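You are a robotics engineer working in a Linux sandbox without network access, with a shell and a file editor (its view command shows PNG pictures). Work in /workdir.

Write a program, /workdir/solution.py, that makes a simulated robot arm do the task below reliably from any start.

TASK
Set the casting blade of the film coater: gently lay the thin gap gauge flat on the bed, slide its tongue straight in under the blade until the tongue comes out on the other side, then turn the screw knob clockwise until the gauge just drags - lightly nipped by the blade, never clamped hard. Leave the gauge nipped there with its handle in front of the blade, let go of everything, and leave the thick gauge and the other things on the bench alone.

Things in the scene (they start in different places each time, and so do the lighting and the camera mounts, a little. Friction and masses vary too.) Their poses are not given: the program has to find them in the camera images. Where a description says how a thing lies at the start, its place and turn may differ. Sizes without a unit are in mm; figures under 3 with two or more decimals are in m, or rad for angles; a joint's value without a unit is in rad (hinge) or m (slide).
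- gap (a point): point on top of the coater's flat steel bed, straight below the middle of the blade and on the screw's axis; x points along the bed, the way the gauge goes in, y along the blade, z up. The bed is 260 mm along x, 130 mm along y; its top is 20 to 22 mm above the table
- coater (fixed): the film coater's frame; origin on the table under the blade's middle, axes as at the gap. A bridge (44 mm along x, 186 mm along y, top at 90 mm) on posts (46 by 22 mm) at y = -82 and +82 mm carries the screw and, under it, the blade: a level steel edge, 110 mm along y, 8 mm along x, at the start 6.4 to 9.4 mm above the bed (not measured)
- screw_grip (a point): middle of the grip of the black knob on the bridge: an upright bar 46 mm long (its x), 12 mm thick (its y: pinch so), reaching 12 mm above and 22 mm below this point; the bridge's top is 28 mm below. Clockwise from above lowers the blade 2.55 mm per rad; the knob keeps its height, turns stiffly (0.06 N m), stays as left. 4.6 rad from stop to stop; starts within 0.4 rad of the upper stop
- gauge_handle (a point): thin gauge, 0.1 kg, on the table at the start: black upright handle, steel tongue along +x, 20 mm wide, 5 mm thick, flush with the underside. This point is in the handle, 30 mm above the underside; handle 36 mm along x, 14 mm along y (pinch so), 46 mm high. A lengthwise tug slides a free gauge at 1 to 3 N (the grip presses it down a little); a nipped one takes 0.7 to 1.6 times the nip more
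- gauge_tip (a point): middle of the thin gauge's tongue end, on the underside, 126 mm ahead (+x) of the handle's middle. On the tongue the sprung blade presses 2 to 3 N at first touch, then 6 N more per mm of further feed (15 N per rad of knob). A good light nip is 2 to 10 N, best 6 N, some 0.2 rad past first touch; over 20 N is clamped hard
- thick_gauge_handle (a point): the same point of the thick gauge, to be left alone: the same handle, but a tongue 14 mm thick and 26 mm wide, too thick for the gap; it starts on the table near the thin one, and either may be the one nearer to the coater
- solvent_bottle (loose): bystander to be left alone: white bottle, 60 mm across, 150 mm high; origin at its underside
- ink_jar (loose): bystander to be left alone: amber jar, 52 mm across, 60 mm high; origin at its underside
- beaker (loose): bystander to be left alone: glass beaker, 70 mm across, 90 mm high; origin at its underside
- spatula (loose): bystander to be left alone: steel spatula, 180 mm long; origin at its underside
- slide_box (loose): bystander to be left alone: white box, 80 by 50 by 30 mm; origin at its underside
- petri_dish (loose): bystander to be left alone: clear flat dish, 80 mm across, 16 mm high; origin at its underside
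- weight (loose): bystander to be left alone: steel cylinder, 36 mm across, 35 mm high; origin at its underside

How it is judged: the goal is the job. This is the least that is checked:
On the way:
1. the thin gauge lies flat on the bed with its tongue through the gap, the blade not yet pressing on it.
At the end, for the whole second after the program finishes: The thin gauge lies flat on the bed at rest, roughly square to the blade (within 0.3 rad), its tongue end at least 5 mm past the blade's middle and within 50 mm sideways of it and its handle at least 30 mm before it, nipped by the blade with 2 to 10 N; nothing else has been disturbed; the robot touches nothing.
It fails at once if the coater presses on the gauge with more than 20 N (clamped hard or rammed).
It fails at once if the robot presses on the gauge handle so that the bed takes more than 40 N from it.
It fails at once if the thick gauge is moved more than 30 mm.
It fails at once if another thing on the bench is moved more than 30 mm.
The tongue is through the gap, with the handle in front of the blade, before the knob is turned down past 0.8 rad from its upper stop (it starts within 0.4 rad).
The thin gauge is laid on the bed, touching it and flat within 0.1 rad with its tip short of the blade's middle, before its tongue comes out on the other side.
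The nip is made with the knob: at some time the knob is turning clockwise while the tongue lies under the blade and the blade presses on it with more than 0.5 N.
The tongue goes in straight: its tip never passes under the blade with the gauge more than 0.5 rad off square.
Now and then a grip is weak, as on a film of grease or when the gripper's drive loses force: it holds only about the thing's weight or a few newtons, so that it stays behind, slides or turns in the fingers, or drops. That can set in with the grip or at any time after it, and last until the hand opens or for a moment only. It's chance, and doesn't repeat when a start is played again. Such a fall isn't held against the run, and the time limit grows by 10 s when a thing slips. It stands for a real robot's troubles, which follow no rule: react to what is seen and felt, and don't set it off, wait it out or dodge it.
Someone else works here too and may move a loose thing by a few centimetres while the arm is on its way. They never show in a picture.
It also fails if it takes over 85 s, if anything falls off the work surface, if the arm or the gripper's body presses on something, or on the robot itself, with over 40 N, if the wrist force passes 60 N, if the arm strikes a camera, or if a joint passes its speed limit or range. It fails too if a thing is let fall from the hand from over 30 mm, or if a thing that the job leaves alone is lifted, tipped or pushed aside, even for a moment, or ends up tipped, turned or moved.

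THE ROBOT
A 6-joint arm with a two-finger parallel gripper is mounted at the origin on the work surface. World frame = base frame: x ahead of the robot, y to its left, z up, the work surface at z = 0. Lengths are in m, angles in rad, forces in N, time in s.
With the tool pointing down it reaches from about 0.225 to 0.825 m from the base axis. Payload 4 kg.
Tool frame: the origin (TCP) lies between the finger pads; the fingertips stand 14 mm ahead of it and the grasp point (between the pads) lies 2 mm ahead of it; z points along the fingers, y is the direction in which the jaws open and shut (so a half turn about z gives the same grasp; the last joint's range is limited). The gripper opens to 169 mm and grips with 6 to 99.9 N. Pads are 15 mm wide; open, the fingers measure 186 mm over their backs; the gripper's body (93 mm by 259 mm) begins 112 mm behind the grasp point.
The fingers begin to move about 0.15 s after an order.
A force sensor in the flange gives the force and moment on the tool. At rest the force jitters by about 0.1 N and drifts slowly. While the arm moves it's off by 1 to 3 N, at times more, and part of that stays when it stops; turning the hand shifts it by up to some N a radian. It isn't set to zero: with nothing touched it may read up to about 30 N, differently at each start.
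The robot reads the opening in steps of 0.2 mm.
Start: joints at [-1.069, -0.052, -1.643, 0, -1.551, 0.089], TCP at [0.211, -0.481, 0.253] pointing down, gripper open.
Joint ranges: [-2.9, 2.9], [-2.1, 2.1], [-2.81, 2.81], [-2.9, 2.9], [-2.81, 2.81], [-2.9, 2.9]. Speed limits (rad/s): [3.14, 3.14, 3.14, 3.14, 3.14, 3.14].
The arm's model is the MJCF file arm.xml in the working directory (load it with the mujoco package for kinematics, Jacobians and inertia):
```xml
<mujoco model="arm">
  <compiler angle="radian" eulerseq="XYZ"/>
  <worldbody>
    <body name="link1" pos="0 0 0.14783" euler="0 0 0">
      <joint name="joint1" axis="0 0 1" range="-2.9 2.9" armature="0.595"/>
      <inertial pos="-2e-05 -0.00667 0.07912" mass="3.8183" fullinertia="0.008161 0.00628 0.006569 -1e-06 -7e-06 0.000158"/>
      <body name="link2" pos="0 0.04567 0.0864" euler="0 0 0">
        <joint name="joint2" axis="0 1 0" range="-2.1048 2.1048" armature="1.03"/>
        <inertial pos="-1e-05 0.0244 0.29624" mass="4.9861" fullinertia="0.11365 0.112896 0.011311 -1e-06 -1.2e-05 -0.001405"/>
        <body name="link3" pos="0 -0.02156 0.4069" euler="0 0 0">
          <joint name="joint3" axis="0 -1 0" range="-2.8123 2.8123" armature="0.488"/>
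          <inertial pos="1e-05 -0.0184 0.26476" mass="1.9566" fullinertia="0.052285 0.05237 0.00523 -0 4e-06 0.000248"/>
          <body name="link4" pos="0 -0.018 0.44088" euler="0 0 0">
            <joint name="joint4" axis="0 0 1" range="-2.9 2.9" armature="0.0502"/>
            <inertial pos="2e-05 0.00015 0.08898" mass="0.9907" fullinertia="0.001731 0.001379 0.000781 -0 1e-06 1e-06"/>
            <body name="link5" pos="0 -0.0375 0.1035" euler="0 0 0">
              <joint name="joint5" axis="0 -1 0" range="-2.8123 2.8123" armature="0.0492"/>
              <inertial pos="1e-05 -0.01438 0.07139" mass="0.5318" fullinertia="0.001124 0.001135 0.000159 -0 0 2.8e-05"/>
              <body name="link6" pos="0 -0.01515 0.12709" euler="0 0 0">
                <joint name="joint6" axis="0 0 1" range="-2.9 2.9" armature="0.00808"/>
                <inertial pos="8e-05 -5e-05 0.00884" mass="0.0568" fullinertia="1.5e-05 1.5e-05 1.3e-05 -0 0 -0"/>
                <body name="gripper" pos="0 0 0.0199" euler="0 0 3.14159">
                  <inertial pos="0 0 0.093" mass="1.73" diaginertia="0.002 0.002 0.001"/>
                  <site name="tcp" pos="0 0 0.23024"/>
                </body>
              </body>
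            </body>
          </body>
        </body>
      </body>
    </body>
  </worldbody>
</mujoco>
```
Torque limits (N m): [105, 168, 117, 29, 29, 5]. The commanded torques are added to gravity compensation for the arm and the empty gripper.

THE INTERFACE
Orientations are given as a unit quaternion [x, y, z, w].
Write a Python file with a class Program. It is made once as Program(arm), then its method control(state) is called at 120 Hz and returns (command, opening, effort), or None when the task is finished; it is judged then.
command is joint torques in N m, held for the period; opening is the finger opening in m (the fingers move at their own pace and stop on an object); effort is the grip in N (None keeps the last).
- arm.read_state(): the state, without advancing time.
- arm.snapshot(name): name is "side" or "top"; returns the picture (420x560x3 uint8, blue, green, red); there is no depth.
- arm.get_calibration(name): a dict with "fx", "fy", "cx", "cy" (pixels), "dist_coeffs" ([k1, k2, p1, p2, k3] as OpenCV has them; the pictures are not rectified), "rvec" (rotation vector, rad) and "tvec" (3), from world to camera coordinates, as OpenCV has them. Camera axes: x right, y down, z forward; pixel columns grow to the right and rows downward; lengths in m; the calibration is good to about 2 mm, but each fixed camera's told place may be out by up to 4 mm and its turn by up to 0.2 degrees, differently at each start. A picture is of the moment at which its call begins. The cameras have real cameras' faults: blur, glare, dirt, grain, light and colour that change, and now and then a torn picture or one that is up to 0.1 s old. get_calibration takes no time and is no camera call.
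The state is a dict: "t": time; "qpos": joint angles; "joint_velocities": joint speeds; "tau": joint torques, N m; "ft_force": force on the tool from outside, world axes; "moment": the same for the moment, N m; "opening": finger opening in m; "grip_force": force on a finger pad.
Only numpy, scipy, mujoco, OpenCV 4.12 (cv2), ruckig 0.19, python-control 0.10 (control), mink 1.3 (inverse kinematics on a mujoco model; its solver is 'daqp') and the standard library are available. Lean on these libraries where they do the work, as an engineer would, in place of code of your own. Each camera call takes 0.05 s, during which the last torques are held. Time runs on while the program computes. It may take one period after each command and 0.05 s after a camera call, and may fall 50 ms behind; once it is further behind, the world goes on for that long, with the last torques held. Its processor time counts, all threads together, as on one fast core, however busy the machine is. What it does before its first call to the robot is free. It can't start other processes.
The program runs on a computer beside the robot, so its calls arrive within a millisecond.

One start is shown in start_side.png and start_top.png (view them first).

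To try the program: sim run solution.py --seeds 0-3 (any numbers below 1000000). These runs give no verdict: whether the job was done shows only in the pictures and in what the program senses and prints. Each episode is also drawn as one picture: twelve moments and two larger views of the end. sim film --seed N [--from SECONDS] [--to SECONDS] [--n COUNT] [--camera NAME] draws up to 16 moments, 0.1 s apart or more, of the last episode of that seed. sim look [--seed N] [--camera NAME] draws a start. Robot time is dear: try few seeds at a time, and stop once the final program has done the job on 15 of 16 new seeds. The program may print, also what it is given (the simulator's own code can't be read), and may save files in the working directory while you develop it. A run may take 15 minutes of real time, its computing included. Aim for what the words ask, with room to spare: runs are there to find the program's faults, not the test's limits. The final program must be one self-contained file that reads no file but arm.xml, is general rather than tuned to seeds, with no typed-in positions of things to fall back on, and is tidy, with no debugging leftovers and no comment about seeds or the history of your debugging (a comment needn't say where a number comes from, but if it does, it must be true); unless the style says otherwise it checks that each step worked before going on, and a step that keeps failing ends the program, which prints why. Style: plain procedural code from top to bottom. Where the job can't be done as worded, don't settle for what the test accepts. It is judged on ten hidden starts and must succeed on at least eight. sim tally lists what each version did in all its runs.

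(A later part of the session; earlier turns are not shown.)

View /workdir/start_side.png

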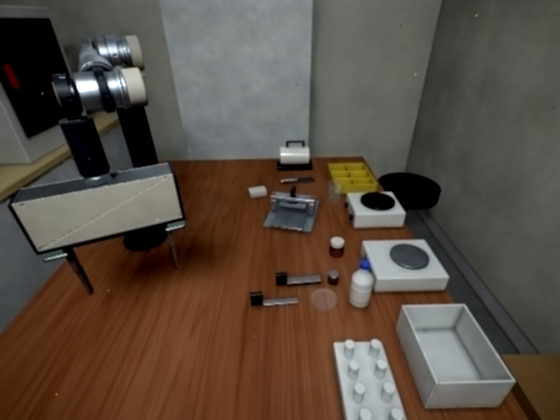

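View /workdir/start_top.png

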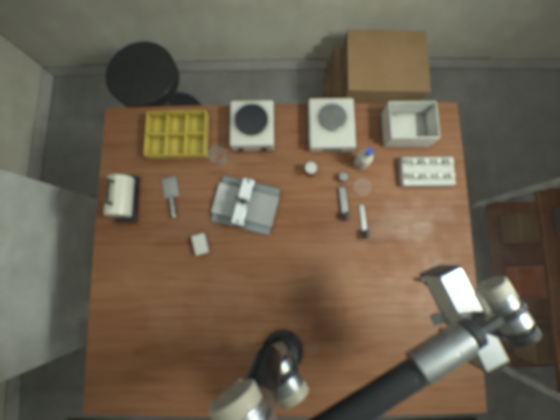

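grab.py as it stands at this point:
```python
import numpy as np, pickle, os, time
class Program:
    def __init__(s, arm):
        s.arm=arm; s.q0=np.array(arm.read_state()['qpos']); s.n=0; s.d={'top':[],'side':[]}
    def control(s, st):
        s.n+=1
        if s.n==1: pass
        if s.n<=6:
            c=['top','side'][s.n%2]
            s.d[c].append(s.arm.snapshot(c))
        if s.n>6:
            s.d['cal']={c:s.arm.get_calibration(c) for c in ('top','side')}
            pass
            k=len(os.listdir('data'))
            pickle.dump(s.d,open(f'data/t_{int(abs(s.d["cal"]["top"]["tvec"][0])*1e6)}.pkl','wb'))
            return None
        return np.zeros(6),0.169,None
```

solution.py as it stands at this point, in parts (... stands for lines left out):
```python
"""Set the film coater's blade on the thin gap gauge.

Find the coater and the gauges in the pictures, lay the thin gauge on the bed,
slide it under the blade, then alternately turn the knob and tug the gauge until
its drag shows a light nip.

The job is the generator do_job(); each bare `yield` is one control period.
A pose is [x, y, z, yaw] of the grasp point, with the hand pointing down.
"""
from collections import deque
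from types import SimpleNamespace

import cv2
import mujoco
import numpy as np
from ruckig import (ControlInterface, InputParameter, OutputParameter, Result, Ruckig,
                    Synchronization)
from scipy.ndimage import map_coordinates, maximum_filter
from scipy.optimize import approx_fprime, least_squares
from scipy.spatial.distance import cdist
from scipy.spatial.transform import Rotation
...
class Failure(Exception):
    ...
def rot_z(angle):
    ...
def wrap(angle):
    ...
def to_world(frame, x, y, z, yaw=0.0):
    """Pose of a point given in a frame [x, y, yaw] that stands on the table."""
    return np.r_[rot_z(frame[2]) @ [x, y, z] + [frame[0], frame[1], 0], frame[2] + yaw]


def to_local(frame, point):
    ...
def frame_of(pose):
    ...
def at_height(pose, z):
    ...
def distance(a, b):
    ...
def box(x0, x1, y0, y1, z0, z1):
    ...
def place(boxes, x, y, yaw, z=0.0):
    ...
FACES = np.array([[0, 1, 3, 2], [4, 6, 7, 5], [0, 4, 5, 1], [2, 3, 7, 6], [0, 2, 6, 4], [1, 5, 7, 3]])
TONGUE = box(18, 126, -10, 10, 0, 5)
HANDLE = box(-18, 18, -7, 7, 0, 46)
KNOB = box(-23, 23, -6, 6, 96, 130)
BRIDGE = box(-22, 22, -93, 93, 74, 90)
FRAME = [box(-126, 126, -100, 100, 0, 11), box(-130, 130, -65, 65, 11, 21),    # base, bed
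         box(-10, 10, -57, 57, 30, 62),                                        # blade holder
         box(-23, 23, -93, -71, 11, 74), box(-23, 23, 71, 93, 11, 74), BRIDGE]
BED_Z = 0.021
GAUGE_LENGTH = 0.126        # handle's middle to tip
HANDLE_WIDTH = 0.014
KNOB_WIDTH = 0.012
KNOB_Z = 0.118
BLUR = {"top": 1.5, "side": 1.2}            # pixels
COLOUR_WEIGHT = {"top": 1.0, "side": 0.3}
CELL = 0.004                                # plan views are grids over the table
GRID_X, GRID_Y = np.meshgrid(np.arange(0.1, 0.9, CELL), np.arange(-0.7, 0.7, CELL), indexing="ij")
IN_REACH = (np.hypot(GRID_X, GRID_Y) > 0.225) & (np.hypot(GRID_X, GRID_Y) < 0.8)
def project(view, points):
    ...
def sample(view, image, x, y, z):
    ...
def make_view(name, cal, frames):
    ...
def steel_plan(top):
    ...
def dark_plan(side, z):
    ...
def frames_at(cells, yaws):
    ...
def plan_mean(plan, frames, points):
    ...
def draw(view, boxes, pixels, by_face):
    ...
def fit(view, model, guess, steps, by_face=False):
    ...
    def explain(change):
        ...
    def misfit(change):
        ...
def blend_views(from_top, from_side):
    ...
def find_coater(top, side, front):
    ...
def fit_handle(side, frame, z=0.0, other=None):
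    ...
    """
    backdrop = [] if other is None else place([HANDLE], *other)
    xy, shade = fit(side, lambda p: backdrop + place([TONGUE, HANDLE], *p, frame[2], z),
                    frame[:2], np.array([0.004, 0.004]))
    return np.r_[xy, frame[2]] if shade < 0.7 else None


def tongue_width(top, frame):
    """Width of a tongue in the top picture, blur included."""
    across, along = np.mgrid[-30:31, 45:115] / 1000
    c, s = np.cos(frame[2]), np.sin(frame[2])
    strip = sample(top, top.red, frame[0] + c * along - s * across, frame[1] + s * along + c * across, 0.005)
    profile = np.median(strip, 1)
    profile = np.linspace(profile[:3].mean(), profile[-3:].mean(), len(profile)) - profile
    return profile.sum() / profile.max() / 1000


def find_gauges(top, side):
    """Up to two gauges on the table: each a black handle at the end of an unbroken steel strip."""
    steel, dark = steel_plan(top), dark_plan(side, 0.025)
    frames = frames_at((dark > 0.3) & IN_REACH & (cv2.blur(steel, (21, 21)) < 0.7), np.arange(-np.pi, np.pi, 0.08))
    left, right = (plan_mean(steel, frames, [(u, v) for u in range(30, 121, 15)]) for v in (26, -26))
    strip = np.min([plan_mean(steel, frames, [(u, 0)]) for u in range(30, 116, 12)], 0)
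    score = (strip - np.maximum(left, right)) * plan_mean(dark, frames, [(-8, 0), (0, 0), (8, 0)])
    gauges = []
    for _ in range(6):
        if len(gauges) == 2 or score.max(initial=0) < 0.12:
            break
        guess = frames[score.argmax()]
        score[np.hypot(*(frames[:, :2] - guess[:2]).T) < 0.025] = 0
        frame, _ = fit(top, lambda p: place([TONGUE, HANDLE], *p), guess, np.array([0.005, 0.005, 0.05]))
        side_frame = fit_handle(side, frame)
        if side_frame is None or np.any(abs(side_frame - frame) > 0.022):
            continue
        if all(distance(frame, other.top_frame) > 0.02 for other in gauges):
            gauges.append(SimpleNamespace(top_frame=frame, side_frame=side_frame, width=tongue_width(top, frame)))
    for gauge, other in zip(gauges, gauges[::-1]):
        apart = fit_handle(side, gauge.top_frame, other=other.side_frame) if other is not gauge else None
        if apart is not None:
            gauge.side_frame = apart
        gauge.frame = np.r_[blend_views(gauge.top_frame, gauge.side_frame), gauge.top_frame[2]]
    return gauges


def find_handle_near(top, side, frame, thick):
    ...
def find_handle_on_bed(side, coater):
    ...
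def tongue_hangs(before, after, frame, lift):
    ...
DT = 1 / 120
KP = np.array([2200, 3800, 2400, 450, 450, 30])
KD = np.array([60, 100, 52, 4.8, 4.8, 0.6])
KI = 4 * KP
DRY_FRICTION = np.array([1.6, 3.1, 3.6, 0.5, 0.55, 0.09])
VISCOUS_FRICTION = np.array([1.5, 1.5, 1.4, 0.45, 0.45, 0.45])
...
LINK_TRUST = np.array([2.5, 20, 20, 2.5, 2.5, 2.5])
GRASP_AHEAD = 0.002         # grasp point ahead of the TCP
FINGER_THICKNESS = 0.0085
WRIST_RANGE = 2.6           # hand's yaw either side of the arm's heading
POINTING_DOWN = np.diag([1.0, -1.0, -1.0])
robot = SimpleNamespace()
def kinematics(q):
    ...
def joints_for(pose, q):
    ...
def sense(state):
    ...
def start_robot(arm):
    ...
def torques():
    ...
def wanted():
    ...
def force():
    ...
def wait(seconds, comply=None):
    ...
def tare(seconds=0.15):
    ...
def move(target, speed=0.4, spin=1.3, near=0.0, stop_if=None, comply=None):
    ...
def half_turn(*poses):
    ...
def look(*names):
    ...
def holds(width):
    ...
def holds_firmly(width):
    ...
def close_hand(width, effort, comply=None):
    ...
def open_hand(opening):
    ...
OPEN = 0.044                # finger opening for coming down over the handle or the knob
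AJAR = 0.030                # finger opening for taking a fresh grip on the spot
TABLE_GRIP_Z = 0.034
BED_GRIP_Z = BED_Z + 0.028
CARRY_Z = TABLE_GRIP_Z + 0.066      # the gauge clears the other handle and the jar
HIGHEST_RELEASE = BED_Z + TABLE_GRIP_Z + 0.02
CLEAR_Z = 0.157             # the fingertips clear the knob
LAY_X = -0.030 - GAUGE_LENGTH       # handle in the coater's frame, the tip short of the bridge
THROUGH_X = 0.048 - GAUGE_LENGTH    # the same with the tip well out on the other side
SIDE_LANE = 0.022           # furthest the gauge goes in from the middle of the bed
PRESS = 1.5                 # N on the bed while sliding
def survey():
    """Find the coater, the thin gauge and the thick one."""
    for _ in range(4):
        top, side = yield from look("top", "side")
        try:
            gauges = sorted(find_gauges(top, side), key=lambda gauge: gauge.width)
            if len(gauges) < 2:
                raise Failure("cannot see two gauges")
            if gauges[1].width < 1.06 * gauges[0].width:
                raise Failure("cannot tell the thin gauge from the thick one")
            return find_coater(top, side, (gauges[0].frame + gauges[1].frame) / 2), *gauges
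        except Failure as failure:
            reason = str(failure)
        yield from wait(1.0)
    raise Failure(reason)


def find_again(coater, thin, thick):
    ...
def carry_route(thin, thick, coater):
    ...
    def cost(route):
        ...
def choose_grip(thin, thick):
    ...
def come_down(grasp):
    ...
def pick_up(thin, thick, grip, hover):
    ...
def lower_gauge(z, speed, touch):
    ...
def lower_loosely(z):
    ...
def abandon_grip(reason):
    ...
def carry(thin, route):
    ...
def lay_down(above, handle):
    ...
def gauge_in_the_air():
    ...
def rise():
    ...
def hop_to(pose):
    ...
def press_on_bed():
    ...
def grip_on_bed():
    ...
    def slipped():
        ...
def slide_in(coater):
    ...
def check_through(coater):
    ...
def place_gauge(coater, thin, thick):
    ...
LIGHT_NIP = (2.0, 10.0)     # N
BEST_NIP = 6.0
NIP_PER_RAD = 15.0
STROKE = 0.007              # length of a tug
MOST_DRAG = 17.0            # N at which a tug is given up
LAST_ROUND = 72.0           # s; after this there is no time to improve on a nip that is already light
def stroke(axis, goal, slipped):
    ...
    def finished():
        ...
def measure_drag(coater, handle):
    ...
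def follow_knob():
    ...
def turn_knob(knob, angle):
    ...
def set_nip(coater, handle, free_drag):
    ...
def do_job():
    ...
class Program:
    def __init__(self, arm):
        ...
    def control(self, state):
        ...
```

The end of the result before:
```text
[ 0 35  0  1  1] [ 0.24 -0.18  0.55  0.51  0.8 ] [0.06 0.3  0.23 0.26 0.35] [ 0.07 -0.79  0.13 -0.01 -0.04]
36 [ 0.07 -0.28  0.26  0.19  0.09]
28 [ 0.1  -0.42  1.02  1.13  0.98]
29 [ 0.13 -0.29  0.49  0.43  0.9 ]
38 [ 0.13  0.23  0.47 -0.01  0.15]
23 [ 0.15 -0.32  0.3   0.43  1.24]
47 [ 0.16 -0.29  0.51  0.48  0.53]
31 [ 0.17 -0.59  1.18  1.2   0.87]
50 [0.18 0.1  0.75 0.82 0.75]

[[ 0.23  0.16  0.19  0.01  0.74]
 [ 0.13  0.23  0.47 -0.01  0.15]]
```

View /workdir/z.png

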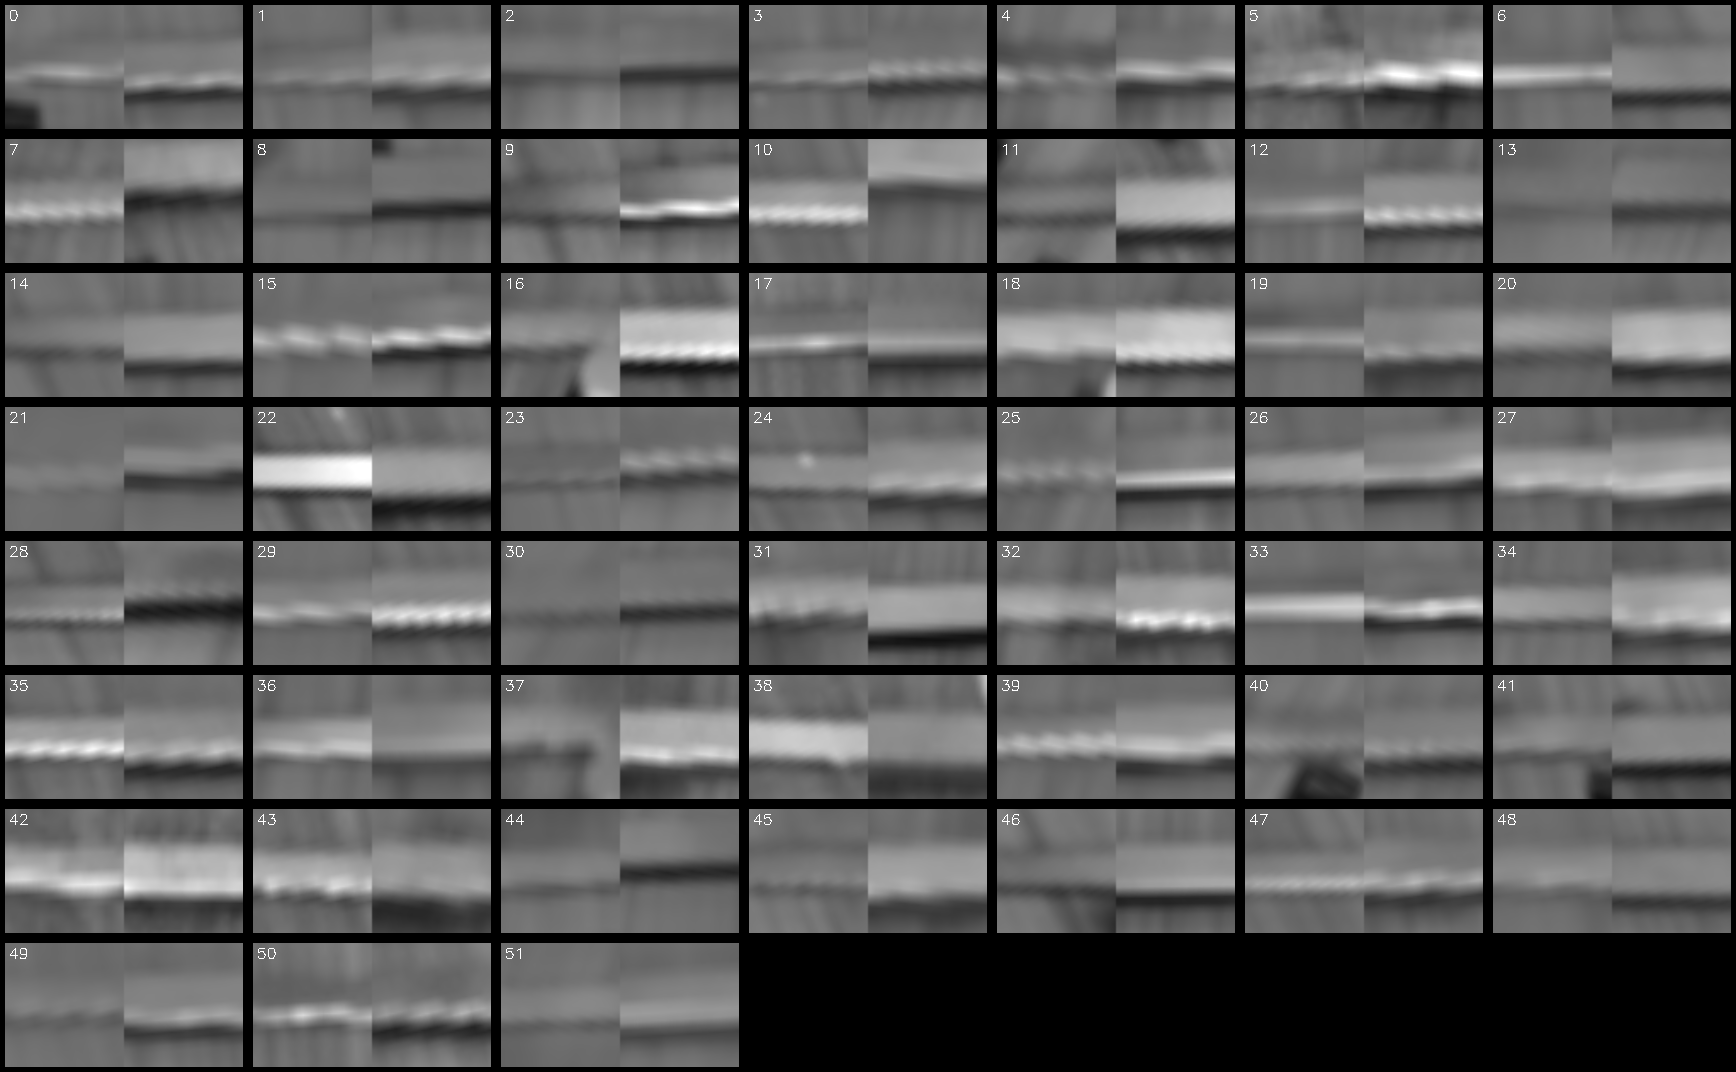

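```bash
cd /workdir; python - <<'E'
s=open('solution.py').read()
def rep(a,b):
    global s
    assert s.count(a)>=1,a
    s=s.replace(a,b)
a=s.index("def tongue_width"); b=s.index("def find_gauges")
s=s[:a]+'''def cross_section(view, image, frame):
    """The image's profile across a gauge's tongue, one value per mm."""
    across, along = np.mgrid[-30:31, 45:115] / 1000
    c, s = np.cos(frame[2]), np.sin(frame[2])
    strip = sample(view, image, frame[0] + c * along - s * across, frame[1] + s * along + c * across, 0.005)
    return np.median(strip, 1)


def bulk(top, side, gauge):
    """Larger for the thick gauge: its tongue is wider from above and shows a darker flank from the side."""
    red = cross_section(top, top.red, gauge.top_frame)
    steel = np.linspace(red[:3].mean(), red[-3:].mean(), len(red)) - red
    light = cross_section(side, side.light, gauge.side_frame)
    return np.log(steel.sum() / steel.max()) + 0.2 * np.log(np.median(light) / light[3:45].min())


'''+s[b:]
rep(", width=tongue_width(top, frame))",")")
rep("abs(side_frame - frame) > 0.022","abs(side_frame - frame) > 0.03")
rep("sorted(find_gauges(top, side), key=lambda gauge: gauge.width)","sorted(find_gauges(top, side), key=lambda gauge: bulk(top, side, gauge))")
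rep("if gauges[1].width < 1.06 * gauges[0].width:","if not bulk(top, side, gauges[1]) - bulk(top, side, gauges[0]) > 0.05:")
rep("A pose is [x, y, z, yaw] of the grasp point, with the hand pointing down.","A pose is [x, y, z, yaw] of the grasp point, with the hand pointing down;\na frame is [x, y, yaw] of a thing on the table.")
rep('"""Pose of a point given in a frame [x, y, yaw] that stands on the table."""','"""Pose of a point given in a frame."""')
open('solution.py','w').write(s)
E
cat > t13.py <<'E'
from solution import *; import glob,pickle
R=[]
for f in sorted(glob.glob('data/*')):
    d=pickle.load(open(f,'rb')); top,side=(make_view(n,d['cal'][n],d[n][:3]) for n in('top','side'))
    g=sorted(find_gauges(top,side),key=lambda g:bulk(top,side,g))
    def w(a):
        r=cross_section(top,top.red,a.top_frame); s=np.linspace(r[:3].mean(),r[-3:].mean(),len(r))-r; return s.sum()/s.max()
    R.append((bulk(top,side,g[1])-bulk(top,side,g[0]),w(g[1])/w(g[0])))
print(np.sort(R,0)[:5].round(2),len(R))
E
OPENBLAS_NUM_THREADS=1 python t13.py; sed -n '1,/^# -* arm control/p' solution.py; awk 'length>120' solution.py; sim run solution.py --seeds 200-207 2>&1 | cut -c1-220
```

```text
[[0.14 1.07]
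 [0.2  1.11]
 [0.23 1.14]
 [0.24 1.14]
 [0.26 1.16]] 52
"""Set the film coater's blade on the thin gap gauge.

Find the coater and the gauges in the pictures, lay the thin gauge on the bed,
slide it under the blade, then alternately turn the knob and tug the gauge until
its drag shows a light nip.

The job is the generator do_job(); each bare `yield` is one control period.
A pose is [x, y, z, yaw] of the grasp point, with the hand pointing down;
a frame is [x, y, yaw] of a thing on the table.
"""
from collections import deque
from types import SimpleNamespace

import cv2
import mujoco
import numpy as np
from ruckig import (ControlInterface, InputParameter, OutputParameter, Result, Ruckig,
                    Synchronization)
from scipy.ndimage import map_coordinates, maximum_filter
from scipy.optimize import approx_fprime, least_squares
from scipy.spatial.distance import cdist
from scipy.spatial.transform import Rotation

cv2.setNumThreads(1)


class Failure(Exception):
    """A step did not work; the message says why."""


def rot_z(angle):
    c, s = np.cos(angle), np.sin(angle)
    return np.array([[c, -s, 0], [s, c, 0], [0, 0, 1]])


def wrap(angle):
    return (angle + np.pi) % (2 * np.pi) - np.pi


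def to_world(frame, x, y, z, yaw=0.0):
    """Pose of a point given in a frame."""
    return np.r_[rot_z(frame[2]) @ [x, y, z] + [frame[0], frame[1], 0], frame[2] + yaw]


def to_local(frame, point):
    return rot_z(-frame[2])[:2, :2] @ (point[:2] - frame[:2])


def frame_of(pose):
    return pose[[0, 1, 3]]


def at_height(pose, z):
    return np.r_[pose[:2], z, pose[3]]


def distance(a, b):
    return np.linalg.norm(a[:2] - b[:2])


# ---------------------------------------------------------------- the things

def box(x0, x1, y0, y1, z0, z1):
    """Corners in m of a box given in mm."""
    return np.array([[x, y, z] for x in (x0, x1) for y in (y0, y1) for z in (z0, z1)]) / 1000


def place(boxes, x, y, yaw, z=0.0):
    return [b @ rot_z(yaw).T + [x, y, z] for b in boxes]


FACES = np.array([[0, 1, 3, 2], [4, 6, 7, 5], [0, 4, 5, 1], [2, 3, 7, 6], [0, 2, 6, 4], [1, 5, 7, 3]])
TONGUE = box(18, 126, -10, 10, 0, 5)
HANDLE = box(-18, 18, -7, 7, 0, 46)
KNOB = box(-23, 23, -6, 6, 96, 130)
BRIDGE = box(-22, 22, -93, 93, 74, 90)
FRAME = [box(-126, 126, -100, 100, 0, 11), box(-130, 130, -65, 65, 11, 21),    # base, bed
         box(-10, 10, -57, 57, 30, 62),                                        # blade holder
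         box(-23, 23, -93, -71, 11, 74), box(-23, 23, 71, 93, 11, 74), BRIDGE]

BED_Z = 0.021
GAUGE_LENGTH = 0.126        # handle's middle to tip
HANDLE_WIDTH = 0.014
KNOB_WIDTH = 0.012
KNOB_Z = 0.118


# -------------------------------------------------------------------- vision

BLUR = {"top": 1.5, "side": 1.2}            # pixels
COLOUR_WEIGHT = {"top": 1.0, "side": 0.3}
CELL = 0.004                                # plan views are grids over the table
GRID_X, GRID_Y = np.meshgrid(np.arange(0.1, 0.9, CELL), np.arange(-0.7, 0.7, CELL), indexing="ij")
IN_REACH = (np.hypot(GRID_X, GRID_Y) > 0.225) & (np.hypot(GRID_X, GRID_Y) < 0.8)


def project(view, points):
    p = points @ view.rotation.T + view.cal["tvec"]
    xy = p[..., :2] / p[..., 2:]
    r2 = (xy ** 2).sum(-1, keepdims=True)
    k1, k2, _, _, k3 = view.cal["dist_coeffs"]
    xy = xy * (1 + r2 * (k1 + r2 * (k2 + r2 * k3)))
    return xy * [view.cal["fx"], view.cal["fy"]] + [view.cal["cx"], view.cal["cy"]]


def sample(view, image, x, y, z):
    pixels = project(view, np.dstack(np.broadcast_arrays(x, y, z))).astype(np.float32)
    return cv2.remap(image, pixels, None, cv2.INTER_LINEAR, borderMode=cv2.BORDER_REPLICATE)


def make_view(name, cal, frames):
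    """Merge three frames into brightness and redness, both about 1 on the wooden table."""
    view = SimpleNamespace(name=name, cal=cal, rotation=cv2.Rodrigues(np.array(cal["rvec"], float))[0])
    levels = [sum(cv2.mean(f)) for f in frames]
    a, b, c = (f.astype(np.float32) * float(np.median(levels) / v) for f, v in zip(frames, levels))
    blue, green, red = cv2.split(np.maximum(np.minimum(a, b), np.minimum(np.maximum(a, b), c)))
    channels = [blue + green + red + 10, (red - blue) / (red + blue + 20)]
    view.light, view.red = (
        c / np.median(sample(view, c, GRID_X[::6, ::6], GRID_Y[::6, ::6], 0.0)[IN_REACH[::6, ::6]])
        for c in channels)
    return view


def steel_plan(top):
    """Plan view that is 0 on wood and 1 on grey things."""
    return np.clip(1 - sample(top, top.red, GRID_X, GRID_Y, 0.01), -0.2, 1)


def dark_plan(side, z):
    """Plan view that is near 1 where something black may stand at height z."""
    light = cv2.GaussianBlur(side.light, (0, 0), 1.0)
    around = cv2.medianBlur(np.clip(light * 80, 1, 255).astype(np.uint8), 31) / np.float32(80)
    return sample(side, np.clip(1 - light / around, 0, 1), GRID_X, GRID_Y, z)


def frames_at(cells, yaws):
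    x, y = GRID_X[cells], GRID_Y[cells]
    return np.c_[np.repeat(x, len(yaws)), np.repeat(y, len(yaws)), np.tile(yaws, len(x))]


def plan_mean(plan, frames, points):
    """For each frame, the mean of a plan view over points given in mm in that frame."""
    c, s = np.cos(frames[:, 2:]), np.sin(frames[:, 2:])
    u, v = np.array(points).T / 1000
    rows = (frames[:, :1] + c * u - s * v - GRID_X[0, 0]) / CELL
    columns = (frames[:, 1:2] + s * u + c * v - GRID_Y[0, 0]) / CELL
    return map_coordinates(plan, [rows, columns], order=1, mode="nearest").mean(1)


def draw(view, boxes, pixels, by_face):
    """Blurred cover of the pixels by each box, or each visible face; later boxes hide earlier ones."""
    layers = []
    for corners in boxes:
        quads = project(view, corners)[FACES]
        edges = np.roll(quads, -1, 1) - quads
        visible = (quads[..., 0] * edges[..., 1] - quads[..., 1] * edges[..., 0]).sum(1) < -0.1
        quads, edges = quads[visible], edges[visible]
        normals = edges[..., ::-1] * [1, -1] / np.linalg.norm(edges, axis=-1, keepdims=True)
        lines = np.dstack([normals, -(normals * quads).sum(-1)]) * (0.85 / BLUR[view.name])
        inside = np.tanh(lines.astype(np.float32) @ pixels)
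        cover = np.maximum(inside[:, 0] + inside[:, 2], 0) * np.maximum(inside[:, 1] + inside[:, 3], 0) / 4
        whole = np.minimum(cover.sum(0, keepdims=True), 1)
        layers = [layer * (1 - whole) for layer in layers] + [cover if by_face else whole]
    return np.concatenate(layers)


def fit(view, model, guess, steps, by_face=False):
    """Refine the parameters of model(parameters) -> boxes so that the boxes explain the picture.

    The colours of the boxes and of a sloping background are solved for at every step.
    Returns the parameters and the last box's brightness as a share of the background's.
    """
    mask = np.zeros(view.light.shape, np.uint8)
    for corners in model(guess):
        hull = cv2.convexHull(np.round(project(view, corners)).astype(np.int32))
        cv2.fillConvexPoly(mask, hull, 1)
        cv2.polylines(mask, [hull], True, 1, 8)
    v, u = np.nonzero(mask)
    pixels = np.array([u, v, np.ones_like(u)], np.float32)
    slopes = np.array([u - u.mean(), v - v.mean(), np.full(len(u), 30)], np.float32) / 30
    seen = np.c_[view.light[v, u], COLOUR_WEIGHT[view.name] * view.red[v, u]]

    def explain(change):
        layers = draw(view, model(guess + change * steps), pixels, by_face)
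        basis = np.vstack([layers, slopes * (1 - layers.sum(0))])
        colours = np.linalg.solve(basis @ basis.T + 0.01 * np.eye(len(basis)), basis @ seen)
        return (seen - basis.T @ colours).ravel(), colours[-4, 0] / colours[-1, 0]

    def misfit(change):
        return explain(change)[0]

    best = least_squares(misfit, np.zeros(len(guess)), lambda change: approx_fprime(change, misfit, 0.03),
                         loss="soft_l1", f_scale=0.1, ftol=1e-3, max_nfev=12).x
    return guess + best * steps, explain(best)[1]


def blend_views(from_top, from_side):
    """The side camera looks along y, so it counts for less in y."""
    return from_top[:2] + [0.5, 0.3] * (from_side[:2] - from_top[:2])


def find_coater(top, side, front):
    """The coater's frame, its x pointing away from the point `front`, and the knob's yaw in it."""
    steel = steel_plan(top)
    fill = cv2.blur(steel, (45, 45)) * IN_REACH
    cells = (fill > 0.92 * maximum_filter(fill, 21)) & (fill > 0.6 * fill.max())
    cells[::2] = cells[:, ::2] = False
    frames = frames_at(cells, np.arange(0, np.pi, 0.08))
    along = (-0.8, -0.35, 0.35, 0.8)
    outline = np.array([(e, a) for e in (-1, 1) for a in along] + [(a, e) for e in (-1, 1) for a in along])
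    score = plan_mean(steel, frames, outline * [118, 88]) - plan_mean(steel, frames, outline * [144, 114])
    if score.max() < 0.4:
        raise Failure("no coater in the top picture")
    guess = frames[score.argmax()]
    if to_local(guess, front)[0] > 0:
        guess[2] -= np.pi

    steps = np.array([0.005, 0.005, 0.05])
    fits, knob_yaws = [], []
    for view in (top, side):
        frame, _ = fit(view, lambda p: place(FRAME + [KNOB], *p), guess, steps, by_face=True)
        knob, _ = fit(view, lambda p: place([BRIDGE], *frame) + place([KNOB], *p),
                      frame - [0, 0, 0.2], np.array([0.003, 0.003, 0.2]), by_face=True)
        fits.append(frame)
        knob_yaws.append(knob[2] - frame[2])
    if np.any(abs(fits[0] - fits[1]) > [0.02, 0.03, 0.15]):
        raise Failure("the cameras disagree about the coater")
    return SimpleNamespace(frame=np.r_[blend_views(*fits), (fits[0][2] + fits[1][2]) / 2],
                           side_frame=fits[1], empty_view=side, knob_yaw=np.mean(knob_yaws))


def fit_handle(side, frame, z=0.0, other=None):
    """Where the side camera sees the handle that is near `frame`, or None if it is not there.

    `other` is the frame of the other gauge, whose handle may overlap this one in the picture.
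    """
    backdrop = [] if other is None else place([HANDLE], *other)
    xy, shade = fit(side, lambda p: backdrop + place([TONGUE, HANDLE], *p, frame[2], z),
                    frame[:2], np.array([0.004, 0.004]))
    return np.r_[xy, frame[2]] if shade < 0.7 else None


def cross_section(view, image, frame):
    """The image's profile across a gauge's tongue, one value per mm."""
    across, along = np.mgrid[-30:31, 45:115] / 1000
    c, s = np.cos(frame[2]), np.sin(frame[2])
    strip = sample(view, image, frame[0] + c * along - s * across, frame[1] + s * along + c * across, 0.005)
    return np.median(strip, 1)


def bulk(top, side, gauge):
    """Larger for the thick gauge: its tongue is wider from above and shows a darker flank from the side."""
    red = cross_section(top, top.red, gauge.top_frame)
    steel = np.linspace(red[:3].mean(), red[-3:].mean(), len(red)) - red
    light = cross_section(side, side.light, gauge.side_frame)
    return np.log(steel.sum() / steel.max()) + 0.2 * np.log(np.median(light) / light[3:45].min())


def find_gauges(top, side):
    """Up to two gauges on the table: each a black handle at the end of an unbroken steel strip."""
    steel, dark = steel_plan(top), dark_plan(side, 0.025)
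    frames = frames_at((dark > 0.3) & IN_REACH & (cv2.blur(steel, (21, 21)) < 0.7), np.arange(-np.pi, np.pi, 0.08))
    left, right = (plan_mean(steel, frames, [(u, v) for u in range(30, 121, 15)]) for v in (26, -26))
    strip = np.min([plan_mean(steel, frames, [(u, 0)]) for u in range(30, 116, 12)], 0)
    score = (strip - np.maximum(left, right)) * plan_mean(dark, frames, [(-8, 0), (0, 0), (8, 0)])
    gauges = []
    for _ in range(6):
        if len(gauges) == 2 or score.max(initial=0) < 0.12:
            break
        guess = frames[score.argmax()]
        score[np.hypot(*(frames[:, :2] - guess[:2]).T) < 0.025] = 0
        frame, _ = fit(top, lambda p: place([TONGUE, HANDLE], *p), guess, np.array([0.005, 0.005, 0.05]))
        side_frame = fit_handle(side, frame)
        if side_frame is None or np.any(abs(side_frame - frame) > 0.03):
            continue
        if all(distance(frame, other.top_frame) > 0.02 for other in gauges):
            gauges.append(SimpleNamespace(top_frame=frame, side_frame=side_frame))
    for gauge, other in zip(gauges, gauges[::-1]):
        apart = fit_handle(side, gauge.top_frame, other=other.side_frame) if other is not gauge else None
        if apart is not None:
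            gauge.side_frame = apart
        gauge.frame = np.r_[blend_views(gauge.top_frame, gauge.side_frame), gauge.top_frame[2]]
    return gauges


def find_handle_near(top, side, frame, thick):
    """A gauge near `frame` by its handle alone, for when its tongue lies over the coater."""
    score = dark_plan(side, 0.028) * dark_plan(top, 0.035)
    score[np.hypot(GRID_X - frame[0], GRID_Y - frame[1]) > 0.1] = 0
    score[np.hypot(GRID_X - thick.frame[0], GRID_Y - thick.frame[1]) < 0.035] = 0
    if score.max() < 0.08:
        return None
    guess = frames_at(score == score.max(), [frame[2]])[0]
    xy, _ = fit(top, lambda p: place([TONGUE, HANDLE], *p, frame[2]), guess[:2], np.array([0.004, 0.004]))
    side_frame = fit_handle(side, guess)
    if side_frame is None or distance(side_frame, xy) > 0.03:
        return None
    return SimpleNamespace(frame=np.r_[blend_views(xy, side_frame), frame[2]],
                           top_frame=np.r_[xy, frame[2]], side_frame=side_frame)


def find_handle_on_bed(side, coater):
    """The handle's x and y in the coater's frame if it stands in front of the blade, else None."""
    spots = [frame_of(to_world(coater.side_frame, x, y, 0))
             for x in np.arange(-0.18, -0.055, CELL) for y in np.arange(-0.048, 0.05, CELL / 2)]
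    darkened = dark_plan(side, BED_Z + 0.023) - dark_plan(coater.empty_view, BED_Z + 0.023)
    dark = plan_mean(darkened, np.array(spots), [(u, 0) for u in range(-24, 25, 8)])
    frame = fit_handle(side, spots[dark.argmax()], BED_Z) if dark.max() > 0.2 else None
    if frame is None or to_local(coater.side_frame, frame)[0] < -0.19:
        return None
    return to_local(coater.side_frame, frame)


def tongue_hangs(before, after, frame, lift):
    """Whether the side views before and after lifting the gauge show its tongue hanging down."""
    greyer = before.red - after.red
    pitch, along = np.meshgrid(np.arange(-0.06, 1.0, 0.04), np.linspace(0.04, 0.115, 16), indexing="ij")
    reach = along * np.cos(pitch)
    x, y = frame[0] + reach * np.cos(frame[2]), frame[1] + reach * np.sin(frame[2])
    score = np.median(sample(after, greyer, x, y, lift + 0.003 - along * np.sin(pitch)), 1)
    return score[pitch[:, 0] > 0.2].max() > max(0.25, 1.5 * score[pitch[:, 0] < 0.1].max())


# --------------------------------------------------------------- arm control
seed 200: ran (49.86 s, 0.51 s of it while the program computed)
  peaks (forces smoothed over 0.04 s; joint_speed as a share of its limit): {'wrist_N': 8.76, 'joint_speed': 0.77}
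  printed:
    Knob at 0.95 rad: 0.0 N of extra drag, nip 0.0 to 0.0 N.
    Knob at 1.35 rad: 3.6 N of extra drag, nip 2.3 to 6.3 N.
    Knob at 1.46 rad: 6.1 N of extra drag, nip 4.0 to 8.2 N.
    Done: the gauge is nipped with about 5.4 N.
seed 201: ran (47.83 s, 0.33 s of it while the program computed)
  peaks (forces smoothed over 0.04 s; joint_speed as a share of its limit): {'wrist_N': 12.04, 'joint_speed': 0.77}
  printed:
    Knob at 0.95 rad: 0.0 N of extra drag, nip 0.0 to 0.0 N.
    Knob at 1.35 rad: 0.2 N of extra drag, nip 0.0 to 0.0 N.
    Knob at 1.75 rad: 9.5 N of extra drag, nip 5.2 to 8.8 N.
    Done: the gauge is nipped with about 7.0 N.
seed 202: ran (51.45 s, 0.33 s of it while the program computed)
  peaks (forces smoothed over 0.04 s; joint_speed as a share of its limit): {'wrist_N': 9.84, 'joint_speed': 0.77}
  printed:
    Knob at 0.95 rad: -0.1 N of extra drag, nip 0.0 to 0.0 N.
    Trying again: the grip slipped during a tug.
    Trying again: the grip slipped during a tug.
    Knob at 1.35 rad: 3.7 N of extra drag, nip 2.3 to 6.4 N.
    Knob at 1.46 rad: 6.0 N of extra drag, nip 3.9 to 8.3 N.
    Done: the gauge is nipped with about 5.4 N.
seed 203: ran (42.73 s, 0.36 s of it while the program computed)
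  peaks (forces smoothed over 0.04 s; joint_speed as a share of its limit): {'wrist_N': 10.51, 'joint_speed': 0.75}; upsets: ['gauge was moved 23 mm at 1.7 s']
  printed:
    Trying again: the gauge has been moved.
    Knob at 0.95 rad: -0.2 N of extra drag, nip 0.0 to 0.0 N.
    Knob at 1.35 rad: 7.5 N of extra drag, nip 4.1 to 8.7 N.
    Done: the gauge is nipped with about 6.2 N.
seed 204: ran (49.75 s, 0.33 s of it while the program computed)
  peaks (forces smoothed over 0.04 s; joint_speed as a share of its limit): {'wrist_N': 9.64, 'joint_speed': 0.77}
  printed:
    Knob at 0.95 rad: -0.2 N of extra drag, nip 0.0 to 0.0 N.
    Knob at 1.35 rad: 0.4 N of extra drag, nip 0.0 to 0.0 N.
    Trying again: the grip slipped during a tug.
    Knob at 1.75 rad: 6.9 N of extra drag, nip 3.8 to 8.7 N.
    Done: the gauge is nipped with about 5.9 N.
seed 205: ran (43.53 s, 0.47 s of it while the program computed)
  peaks (forces smoothed over 0.04 s; joint_speed as a share of its limit): {'wrist_N': 8.88, 'joint_speed': 0.76}; upsets: ['gauge was moved 21 mm at 1.4 s']
  printed:
    Trying again: the gauge has been moved.
    Knob at 0.95 rad: 0.3 N of extra drag, nip 0.0 to 0.0 N.
    Knob at 1.35 rad: 6.4 N of extra drag, nip 3.5 to 8.5 N.
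    Done: the gauge is nipped with about 5.7 N.
seed 206: ran (57.57 s, 0.71 s of it while the program computed)
  peaks (forces smoothed over 0.04 s; joint_speed as a share of its limit): {'wrist_N': 10.42, 'joint_speed': 0.76}; upsets: ['gauge was moved 22 mm at 1.6 s']
  printed:
    Trying again: the gauge has been moved.
    Trying again: the grip gave way while lifting the gauge.
    Trying again: the grip gave way while lifting the gauge.
    Knob at 0.95 rad: 0.5 N of extra drag, nip 0.0 to 0.0 N.
    Knob at 1.35 rad: 8.4 N of extra drag, nip 4.6 to 8.8 N.
    Done: the gauge is nipped with about 6.6 N.
seed 207: ran (9.32 s, 2.16 s of it while the program computed)
  peaks (forces smoothed over 0.04 s; joint_speed as a share of its limit): {'wrist_N': 1.67, 'joint_speed': 0.05}
  printed:
    Stopped: cannot see two gauges.
seed 200 drawn, picture: /workdir/pics/film_92_200.png
seed 201 drawn, picture: /workdir/pics/film_92_201.png
seed 202 drawn, picture: /workdir/pics/film_92_202.png
seed 203 drawn, picture: /workdir/pics/film_92_203.png
seed 204 drawn, picture: /workdir/pics/film_92_204.png
seed 205 drawn, picture: /workdir/pics/film_92_205.png
seed 206 drawn, picture: /workdir/pics/film_92_206.png
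seed 207 drawn, picture: /workdir/pics/film_92_207.png
8 run
```

```bash
cd /workdir; sed -i 's#data/t_#data/u_#' grab.py; sim run grab.py --seeds 207 | tail -1; cat > t14.py <<'E'
from solution import *; import glob,pickle,solution as S
np.set_printoptions(precision=3,suppress=True,linewidth=220)
d=pickle.load(open(glob.glob('data/u_*')[0],'rb')); top,side=(make_view(n,d['cal'][n],d[n][:3]) for n in('top','side'))
f0=S.fit
def f(v,m,g,*a,**k): r=f0(v,m,g,*a,**k); print(v.name,g,r); return r
S.fit=f; print(find_gauges(top,side))
c=lambda a:cv2.cvtColor(cv2.resize((a[::-1,::-1]*200+30).clip(0,255).astype(np.uint8),(560,320)),8)
cv2.imwrite('z.png',cv2.resize(np.vstack([np.hstack([d['top'][0],d['side'][0]]),np.hstack([c(steel_plan(top)),c(dark_plan(side,.025))])]),None,fx=1.6,fy=1.6))
E
python t14.py
```

View /workdir/z.png

```text
1 run
top [ 0.368 -0.48  -0.342] (array([ 0.367, -0.477, -0.382]), np.float64(0.6284209733472613))
side [ 0.367 -0.477] (array([ 0.367, -0.466]), np.float64(0.3927109301253763))
top [ 0.34  -0.484 -0.182] (array([ 0.365, -0.476, -0.379]), np.float64(0.6180582067538951))
side [ 0.365 -0.476] (array([ 0.367, -0.466]), np.float64(0.3832078276679736))
top [ 0.36  -0.456 -0.582] (array([ 0.366, -0.478, -0.371]), np.float64(0.6151565960254776))
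side [ 0.366 -0.478] (array([ 0.367, -0.466]), np.float64(0.3579010488327488))
top [ 0.476 -0.544  2.458] (array([ 0.504, -0.533,  2.762]), np.float64(1.013261901203696))
side [ 0.504 -0.533] (array([ 0.505, -0.52 ]), np.float64(1.3833080670720452))
top [ 0.376 -0.504 -0.102] (array([ 0.369, -0.476, -0.407]), np.float64(0.6377749137000791))
side [ 0.369 -0.476] (array([ 0.367, -0.464]), np.float64(0.4435302835896997))
[namespace(top_frame=array([ 0.367, -0.477, -0.382]), side_frame=array([ 0.367, -0.466, -0.382]), frame=array([ 0.367, -0.474, -0.382]))]
```

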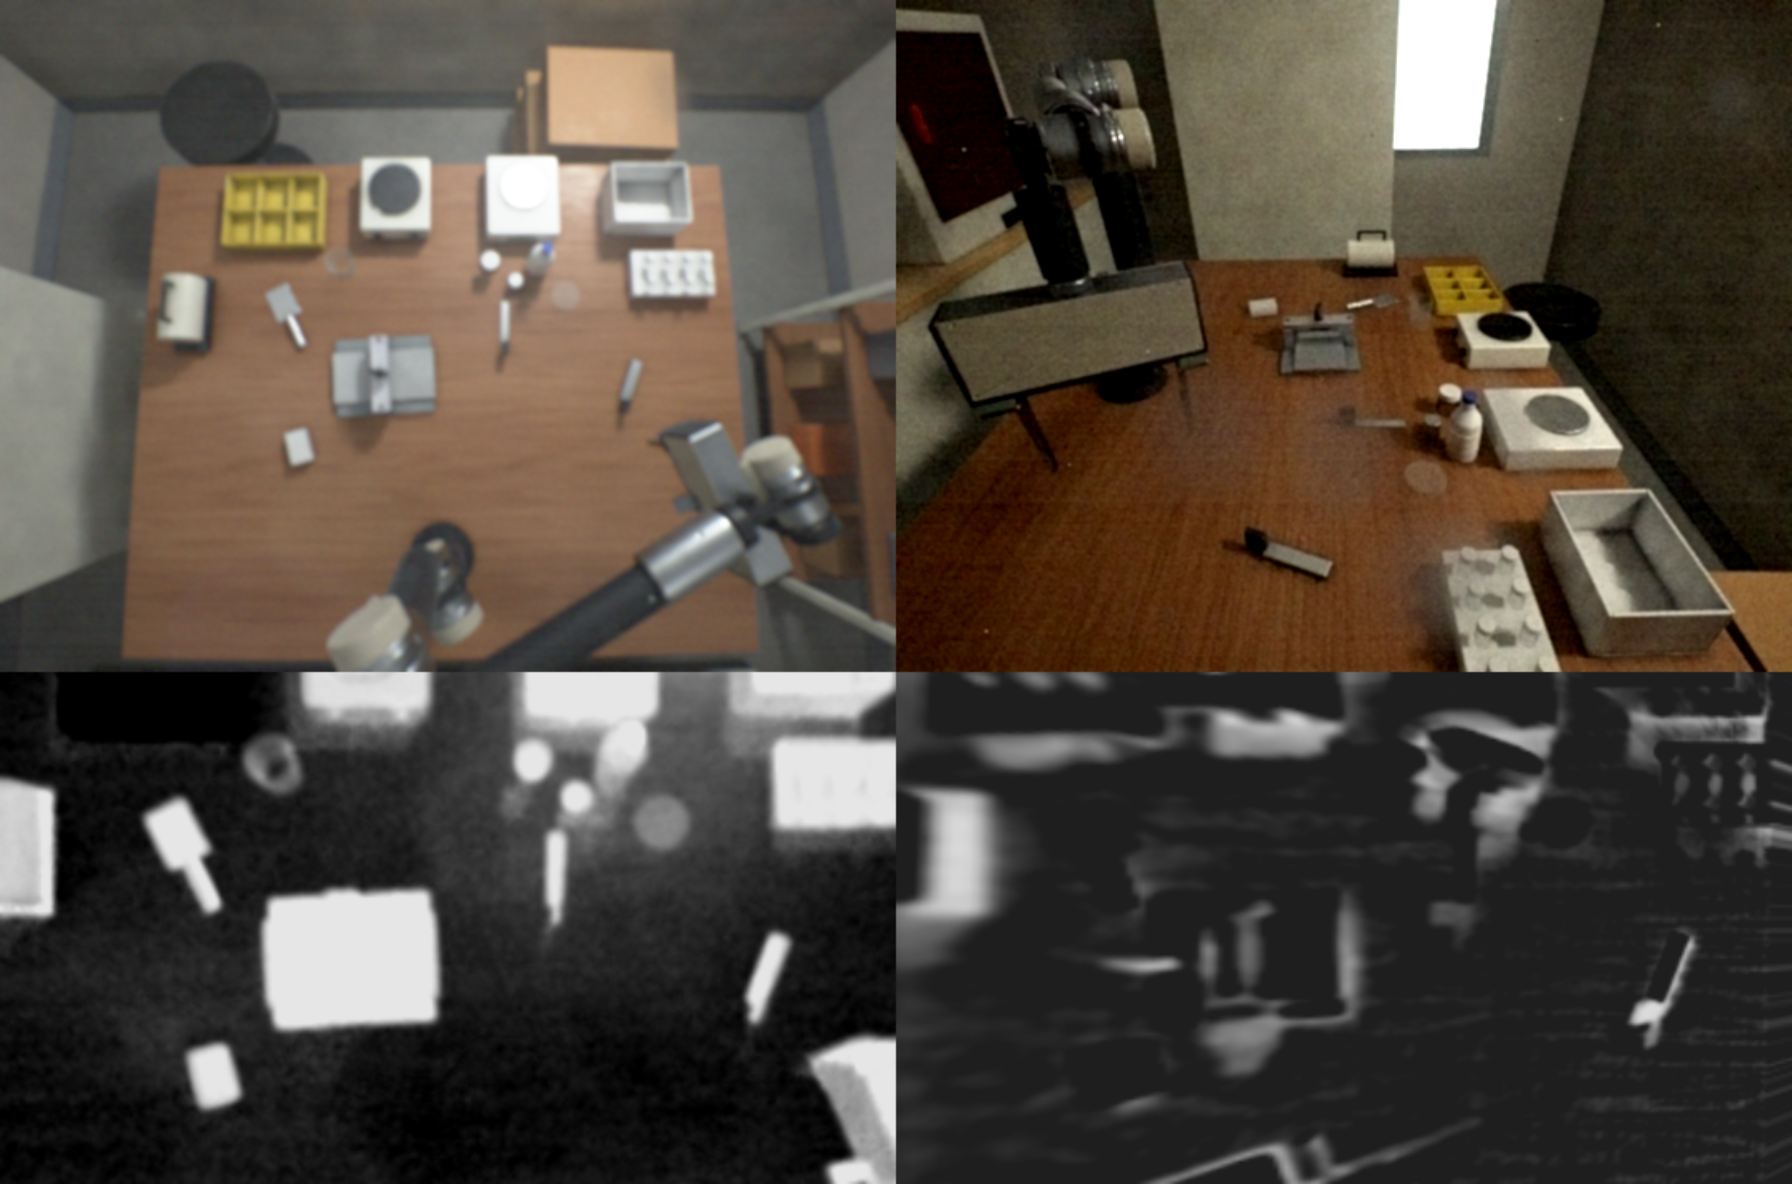

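```bash
cd /workdir; cp solution.py v1.py; python - <<'E'
s=open('solution.py').read()
def rep(a,b):
    global s
    assert s.count(a)>=1,a
    s=s.replace(a,b)
a=s.index("def find_gauges"); b=s.index("    for gauge, other in zip(gauges")
s=s[:a]+'''def find_gauges(top, side):
    """Up to two gauges on the table: each a dark handle at the end of an unbroken steel strip.

    A smudged lens can leave the handle little contrast, so the strip counts for more than the darkness.
    """
    steel, dark = steel_plan(top), dark_plan(side, 0.025)
    near_strip = maximum_filter(steel - cv2.blur(steel, (13, 13)), 13) > 0.12
    frames = frames_at((dark > 0.08) & near_strip & IN_REACH, np.arange(-np.pi, np.pi, 0.08))
    frames = frames[plan_mean(steel, frames, [(110, 0), (110, 0)]) > plan_mean(steel, frames, [(110, -26), (110, 26)])]
    strip = np.min([plan_mean(steel, frames, [(u, 0)]) for u in range(30, 116, 12)], 0)
    beside = np.max([plan_mean(steel, frames, [(u, v) for u in range(30, 121, 15)]) for v in (26, -26)], 0)
    score = (strip - beside) * np.sqrt(plan_mean(dark, frames, [(-8, 0), (0, 0), (8, 0)]))
    gauges = []
    for _ in range(8):
        if len(gauges) == 2 or score.max(initial=0) < 0.1:
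            break
        guess = frames[score.argmax()]
        score[(np.hypot(*(frames[:, :2] - guess[:2]).T) < 0.04) & (abs(wrap(frames[:, 2] - guess[2])) < 0.3)] = 0
        score[np.hypot(*(frames[:, :2] - guess[:2]).T) < 0.02] = 0
        frame, shade = fit(top, lambda p: place([TONGUE, HANDLE], *p), guess, np.array([0.005, 0.005, 0.05]))
        side_frame = fit_handle(side, frame)
        if shade > 0.95 or side_frame is None or np.any(abs(side_frame - frame) > 0.03):
            continue
        if all(distance(frame, other.top_frame) > 0.02 for other in gauges):
            gauges.append(SimpleNamespace(top_frame=frame, side_frame=side_frame))
'''+s[b:]
rep("[(110, 0), (110, 0)]","[(110, 0)]")
rep("shade < 0.7 else","shade < 0.92 else")
rep("if dark.max() > 0.2 else","if dark.max() > 0.08 else")
open('solution.py','w').write(s)
E
cat > t15.py <<'E'
import solution as S, v1, glob,pickle,time,sys,numpy as np,cv2
from multiprocessing import Pool
np.set_printoptions(precision=3,suppress=True,linewidth=220)
def veil(fr,uv,a,k):
    v,u=np.mgrid[:420,:560]; al=a*np.exp(-((u-uv[0])**2+(v-uv[1])**2)/2/28**2)[...,None]
    return [(f*(1-al)+al*min(240,k*f[150:300,200:330].mean())+np.random.randn(420,560,3)*1.5).clip(0,255).astype(np.uint8) for f in fr]
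def one(f):
    d=pickle.load(open(f,'rb')); mk=lambda n,fr:S.make_view(n,d['cal'][n],fr[:3]); top,side=mk('top',d['top']),mk('side',d['side'])
    find=lambda M,t,s:sorted(M.find_gauges(t,s),key=lambda g:S.bulk(t,s,g))
    t0=time.process_time(); g=find(S,top,side); t0=time.process_time()-t0; ref=find(v1,top,side)
    if len(ref)<2: print(f,[a.frame for a in g],[S.bulk(top,side,a) for a in g]); ref=g
    def err(g): return 999 if len(g)<2 else max(S.distance(g[0].frame,ref[0].frame),S.distance(g[1].frame,ref[1].frame)/3)*1e3
    o=[err(g)]
    for k in (0,1):
        p=np.r_[ref[k].frame[:2],.02]
        o+=[err(find(S,top,mk('side',veil(d['side'][:3],S.project(side,p),.65,1.3)))),err(find(S,mk('top',veil(d['top'][:3],S.project(top,p+[.05,0,0]),.6,1.2)),side))]
    return o+[t0]
R=np.array(Pool(4).map(one,sorted(glob.glob('data/*')))); print((R[:,:5]>7).sum(0),R[:,5].mean(),R[:,5].max()); 
for i in np.where(R[:,:5].max(1)>7)[0]: print(i,R[i].round())
E
OPENBLAS_NUM_THREADS=1 python t15.py
cat > t16.py <<'E'
import solution as S, glob,pickle,numpy as np
np.set_printoptions(precision=3,suppress=True,linewidth=220)
def veil(fr,uv,a,k):
    v,u=np.mgrid[:420,:560]; al=a*np.exp(-((u-uv[0])**2+(v-uv[1])**2)/2/28**2)[...,None]
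    return [(f*(1-al)+al*min(240,k*f[150:300,200:330].mean())+np.random.randn(420,560,3)*1.5).clip(0,255).astype(np.uint8) for f in fr]
for f in sorted(glob.glob('logs/*')):
    L,V=pickle.load(open(f,'rb')); top,side=(S.make_view(*v[1:4]) for v in V[:2]); g=S.find_gauges(top,side); c=S.find_coater(top,side,g[0].frame)
    r=lambda h:None if h is None else (h*1e3).round()
    empty=[r(S.find_handle_on_bed(S.make_view(*v[1:4]),c)) for v in V[2:] if v[1]=='side' and v[4][2]>.24]
    last=V[-1]; a=r(S.find_handle_on_bed(S.make_view(*last[1:4]),c)); uv=S.project(side,S.to_world(c.side_frame,-.08,0,.04)[:3])
    sv=S.make_view('side',V[1][2],veil(V[1][3],uv,.65,1.3)); c2=S.find_coater(top,sv,g[0].frame)
    print(f,a,r(S.find_handle_on_bed(S.make_view('side',last[2],veil(last[3],uv,.65,1.3)),c2)),(c2.frame-c.frame)*1e3,'from afar',empty)
E
OPENBLAS_NUM_THREADS=1 python t16.py | sed 's/array//g'
```

```text
data/u_30898.pkl [array([ 0.521, -0.167, -0.041]), array([ 0.367, -0.474, -0.382])] [np.float32(3.398208), np.float32(3.914487)]
[ 0  5  4 12  0] 0.7156914219433959 1.4107520190000002
0 [  0. 275. 276.  64.   1.   1.]
1 [  0.   0.   0. 265.   0.   1.]
2 [  0.   1.   0. 999.   0.   1.]
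3 [  0. 999.   1. 999.   0.   1.]
5 [  0.   1.   1. 999.   0.   1.]
25 [  0.   1. 999.   1.   0.   1.]
31 [  0.   0.   1. 249.   0.   0.]
32 [  0.   1.   0. 225.   0.   1.]
43 [  0.   1. 303.   0.   0.   1.]
44 [  0.   1.   0. 999.   0.   0.]
49 [  0.   1.   1. 223.   0.   1.]
50 [  0. 999.   1. 999.   0.   1.]
51 [  0. 245. 245.  50.   1.   1.]
52 [  0. 999.   0. 999.   0.   1.]
logs/12928.pkl [-84.   0.] [-85.   0.] [0.055 0.078 0.88 ] from afar []
logs/14475.pkl [-80.   1.] [-80.   0.] [-0.18  -0.073  0.8  ] from afar [None]
logs/20957.pkl [-77.  -1.] [-84.  -1.] [0.354 1.786 7.742] from afar [None]
logs/2143.pkl [-64.  -7.] [-63.  -7.] [ 0.013  0.394 -1.793] from afar [([-173.,   -4.])]
logs/24600.pkl [-64.   3.] [-71.   3.] [0.049 2.009 7.341] from afar []
logs/2469.pkl [-70.   4.] [-70.   4.] [ 0.092 -0.113  2.448] from afar []
logs/29391.pkl [-68.   2.] [-78.   2.] [0.199 3.113 4.562] from afar [None]
logs/3212.pkl [-77.  -6.] [-83.  -4.] [0.032 1.546 4.847] from afar [None]
logs/32882.pkl [-69. -11.] [-74. -11.] [0.265 1.715 2.301] from afar [None, ([-165.,   -7.])]
logs/33127.pkl [-76.  -2.] [-84.  -1.] [-0.156  1.659 -1.763] from afar []
logs/39845.pkl [-72.  25.] [-71.  26.] [0.015 0.2   1.21 ] from afar [([-159.,   24.]), ([-155.,   26.])]
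logs/4317.pkl [-88.  -5.] [-89.  -5.] [-0.145  0.134  3.167] from afar [None]
logs/47026.pkl [-90.   3.] [-91.   4.] [ 0.578  0.132 -4.177] from afar [None]
logs/6780.pkl [-80.  -2.] [-80.  -2.] [-0.331  0.054  4.509] from afar []
logs/7993.pkl [-88.  -3.] [-89.  -3.] [ 0.008  0.278 -0.574] from afar [None, None]
logs/8712.pkl [-80.  10.] [-81.  10.] [0.098 0.635 0.066] from afar [([-121.,    3.]), ([-83.,   6.])]
```

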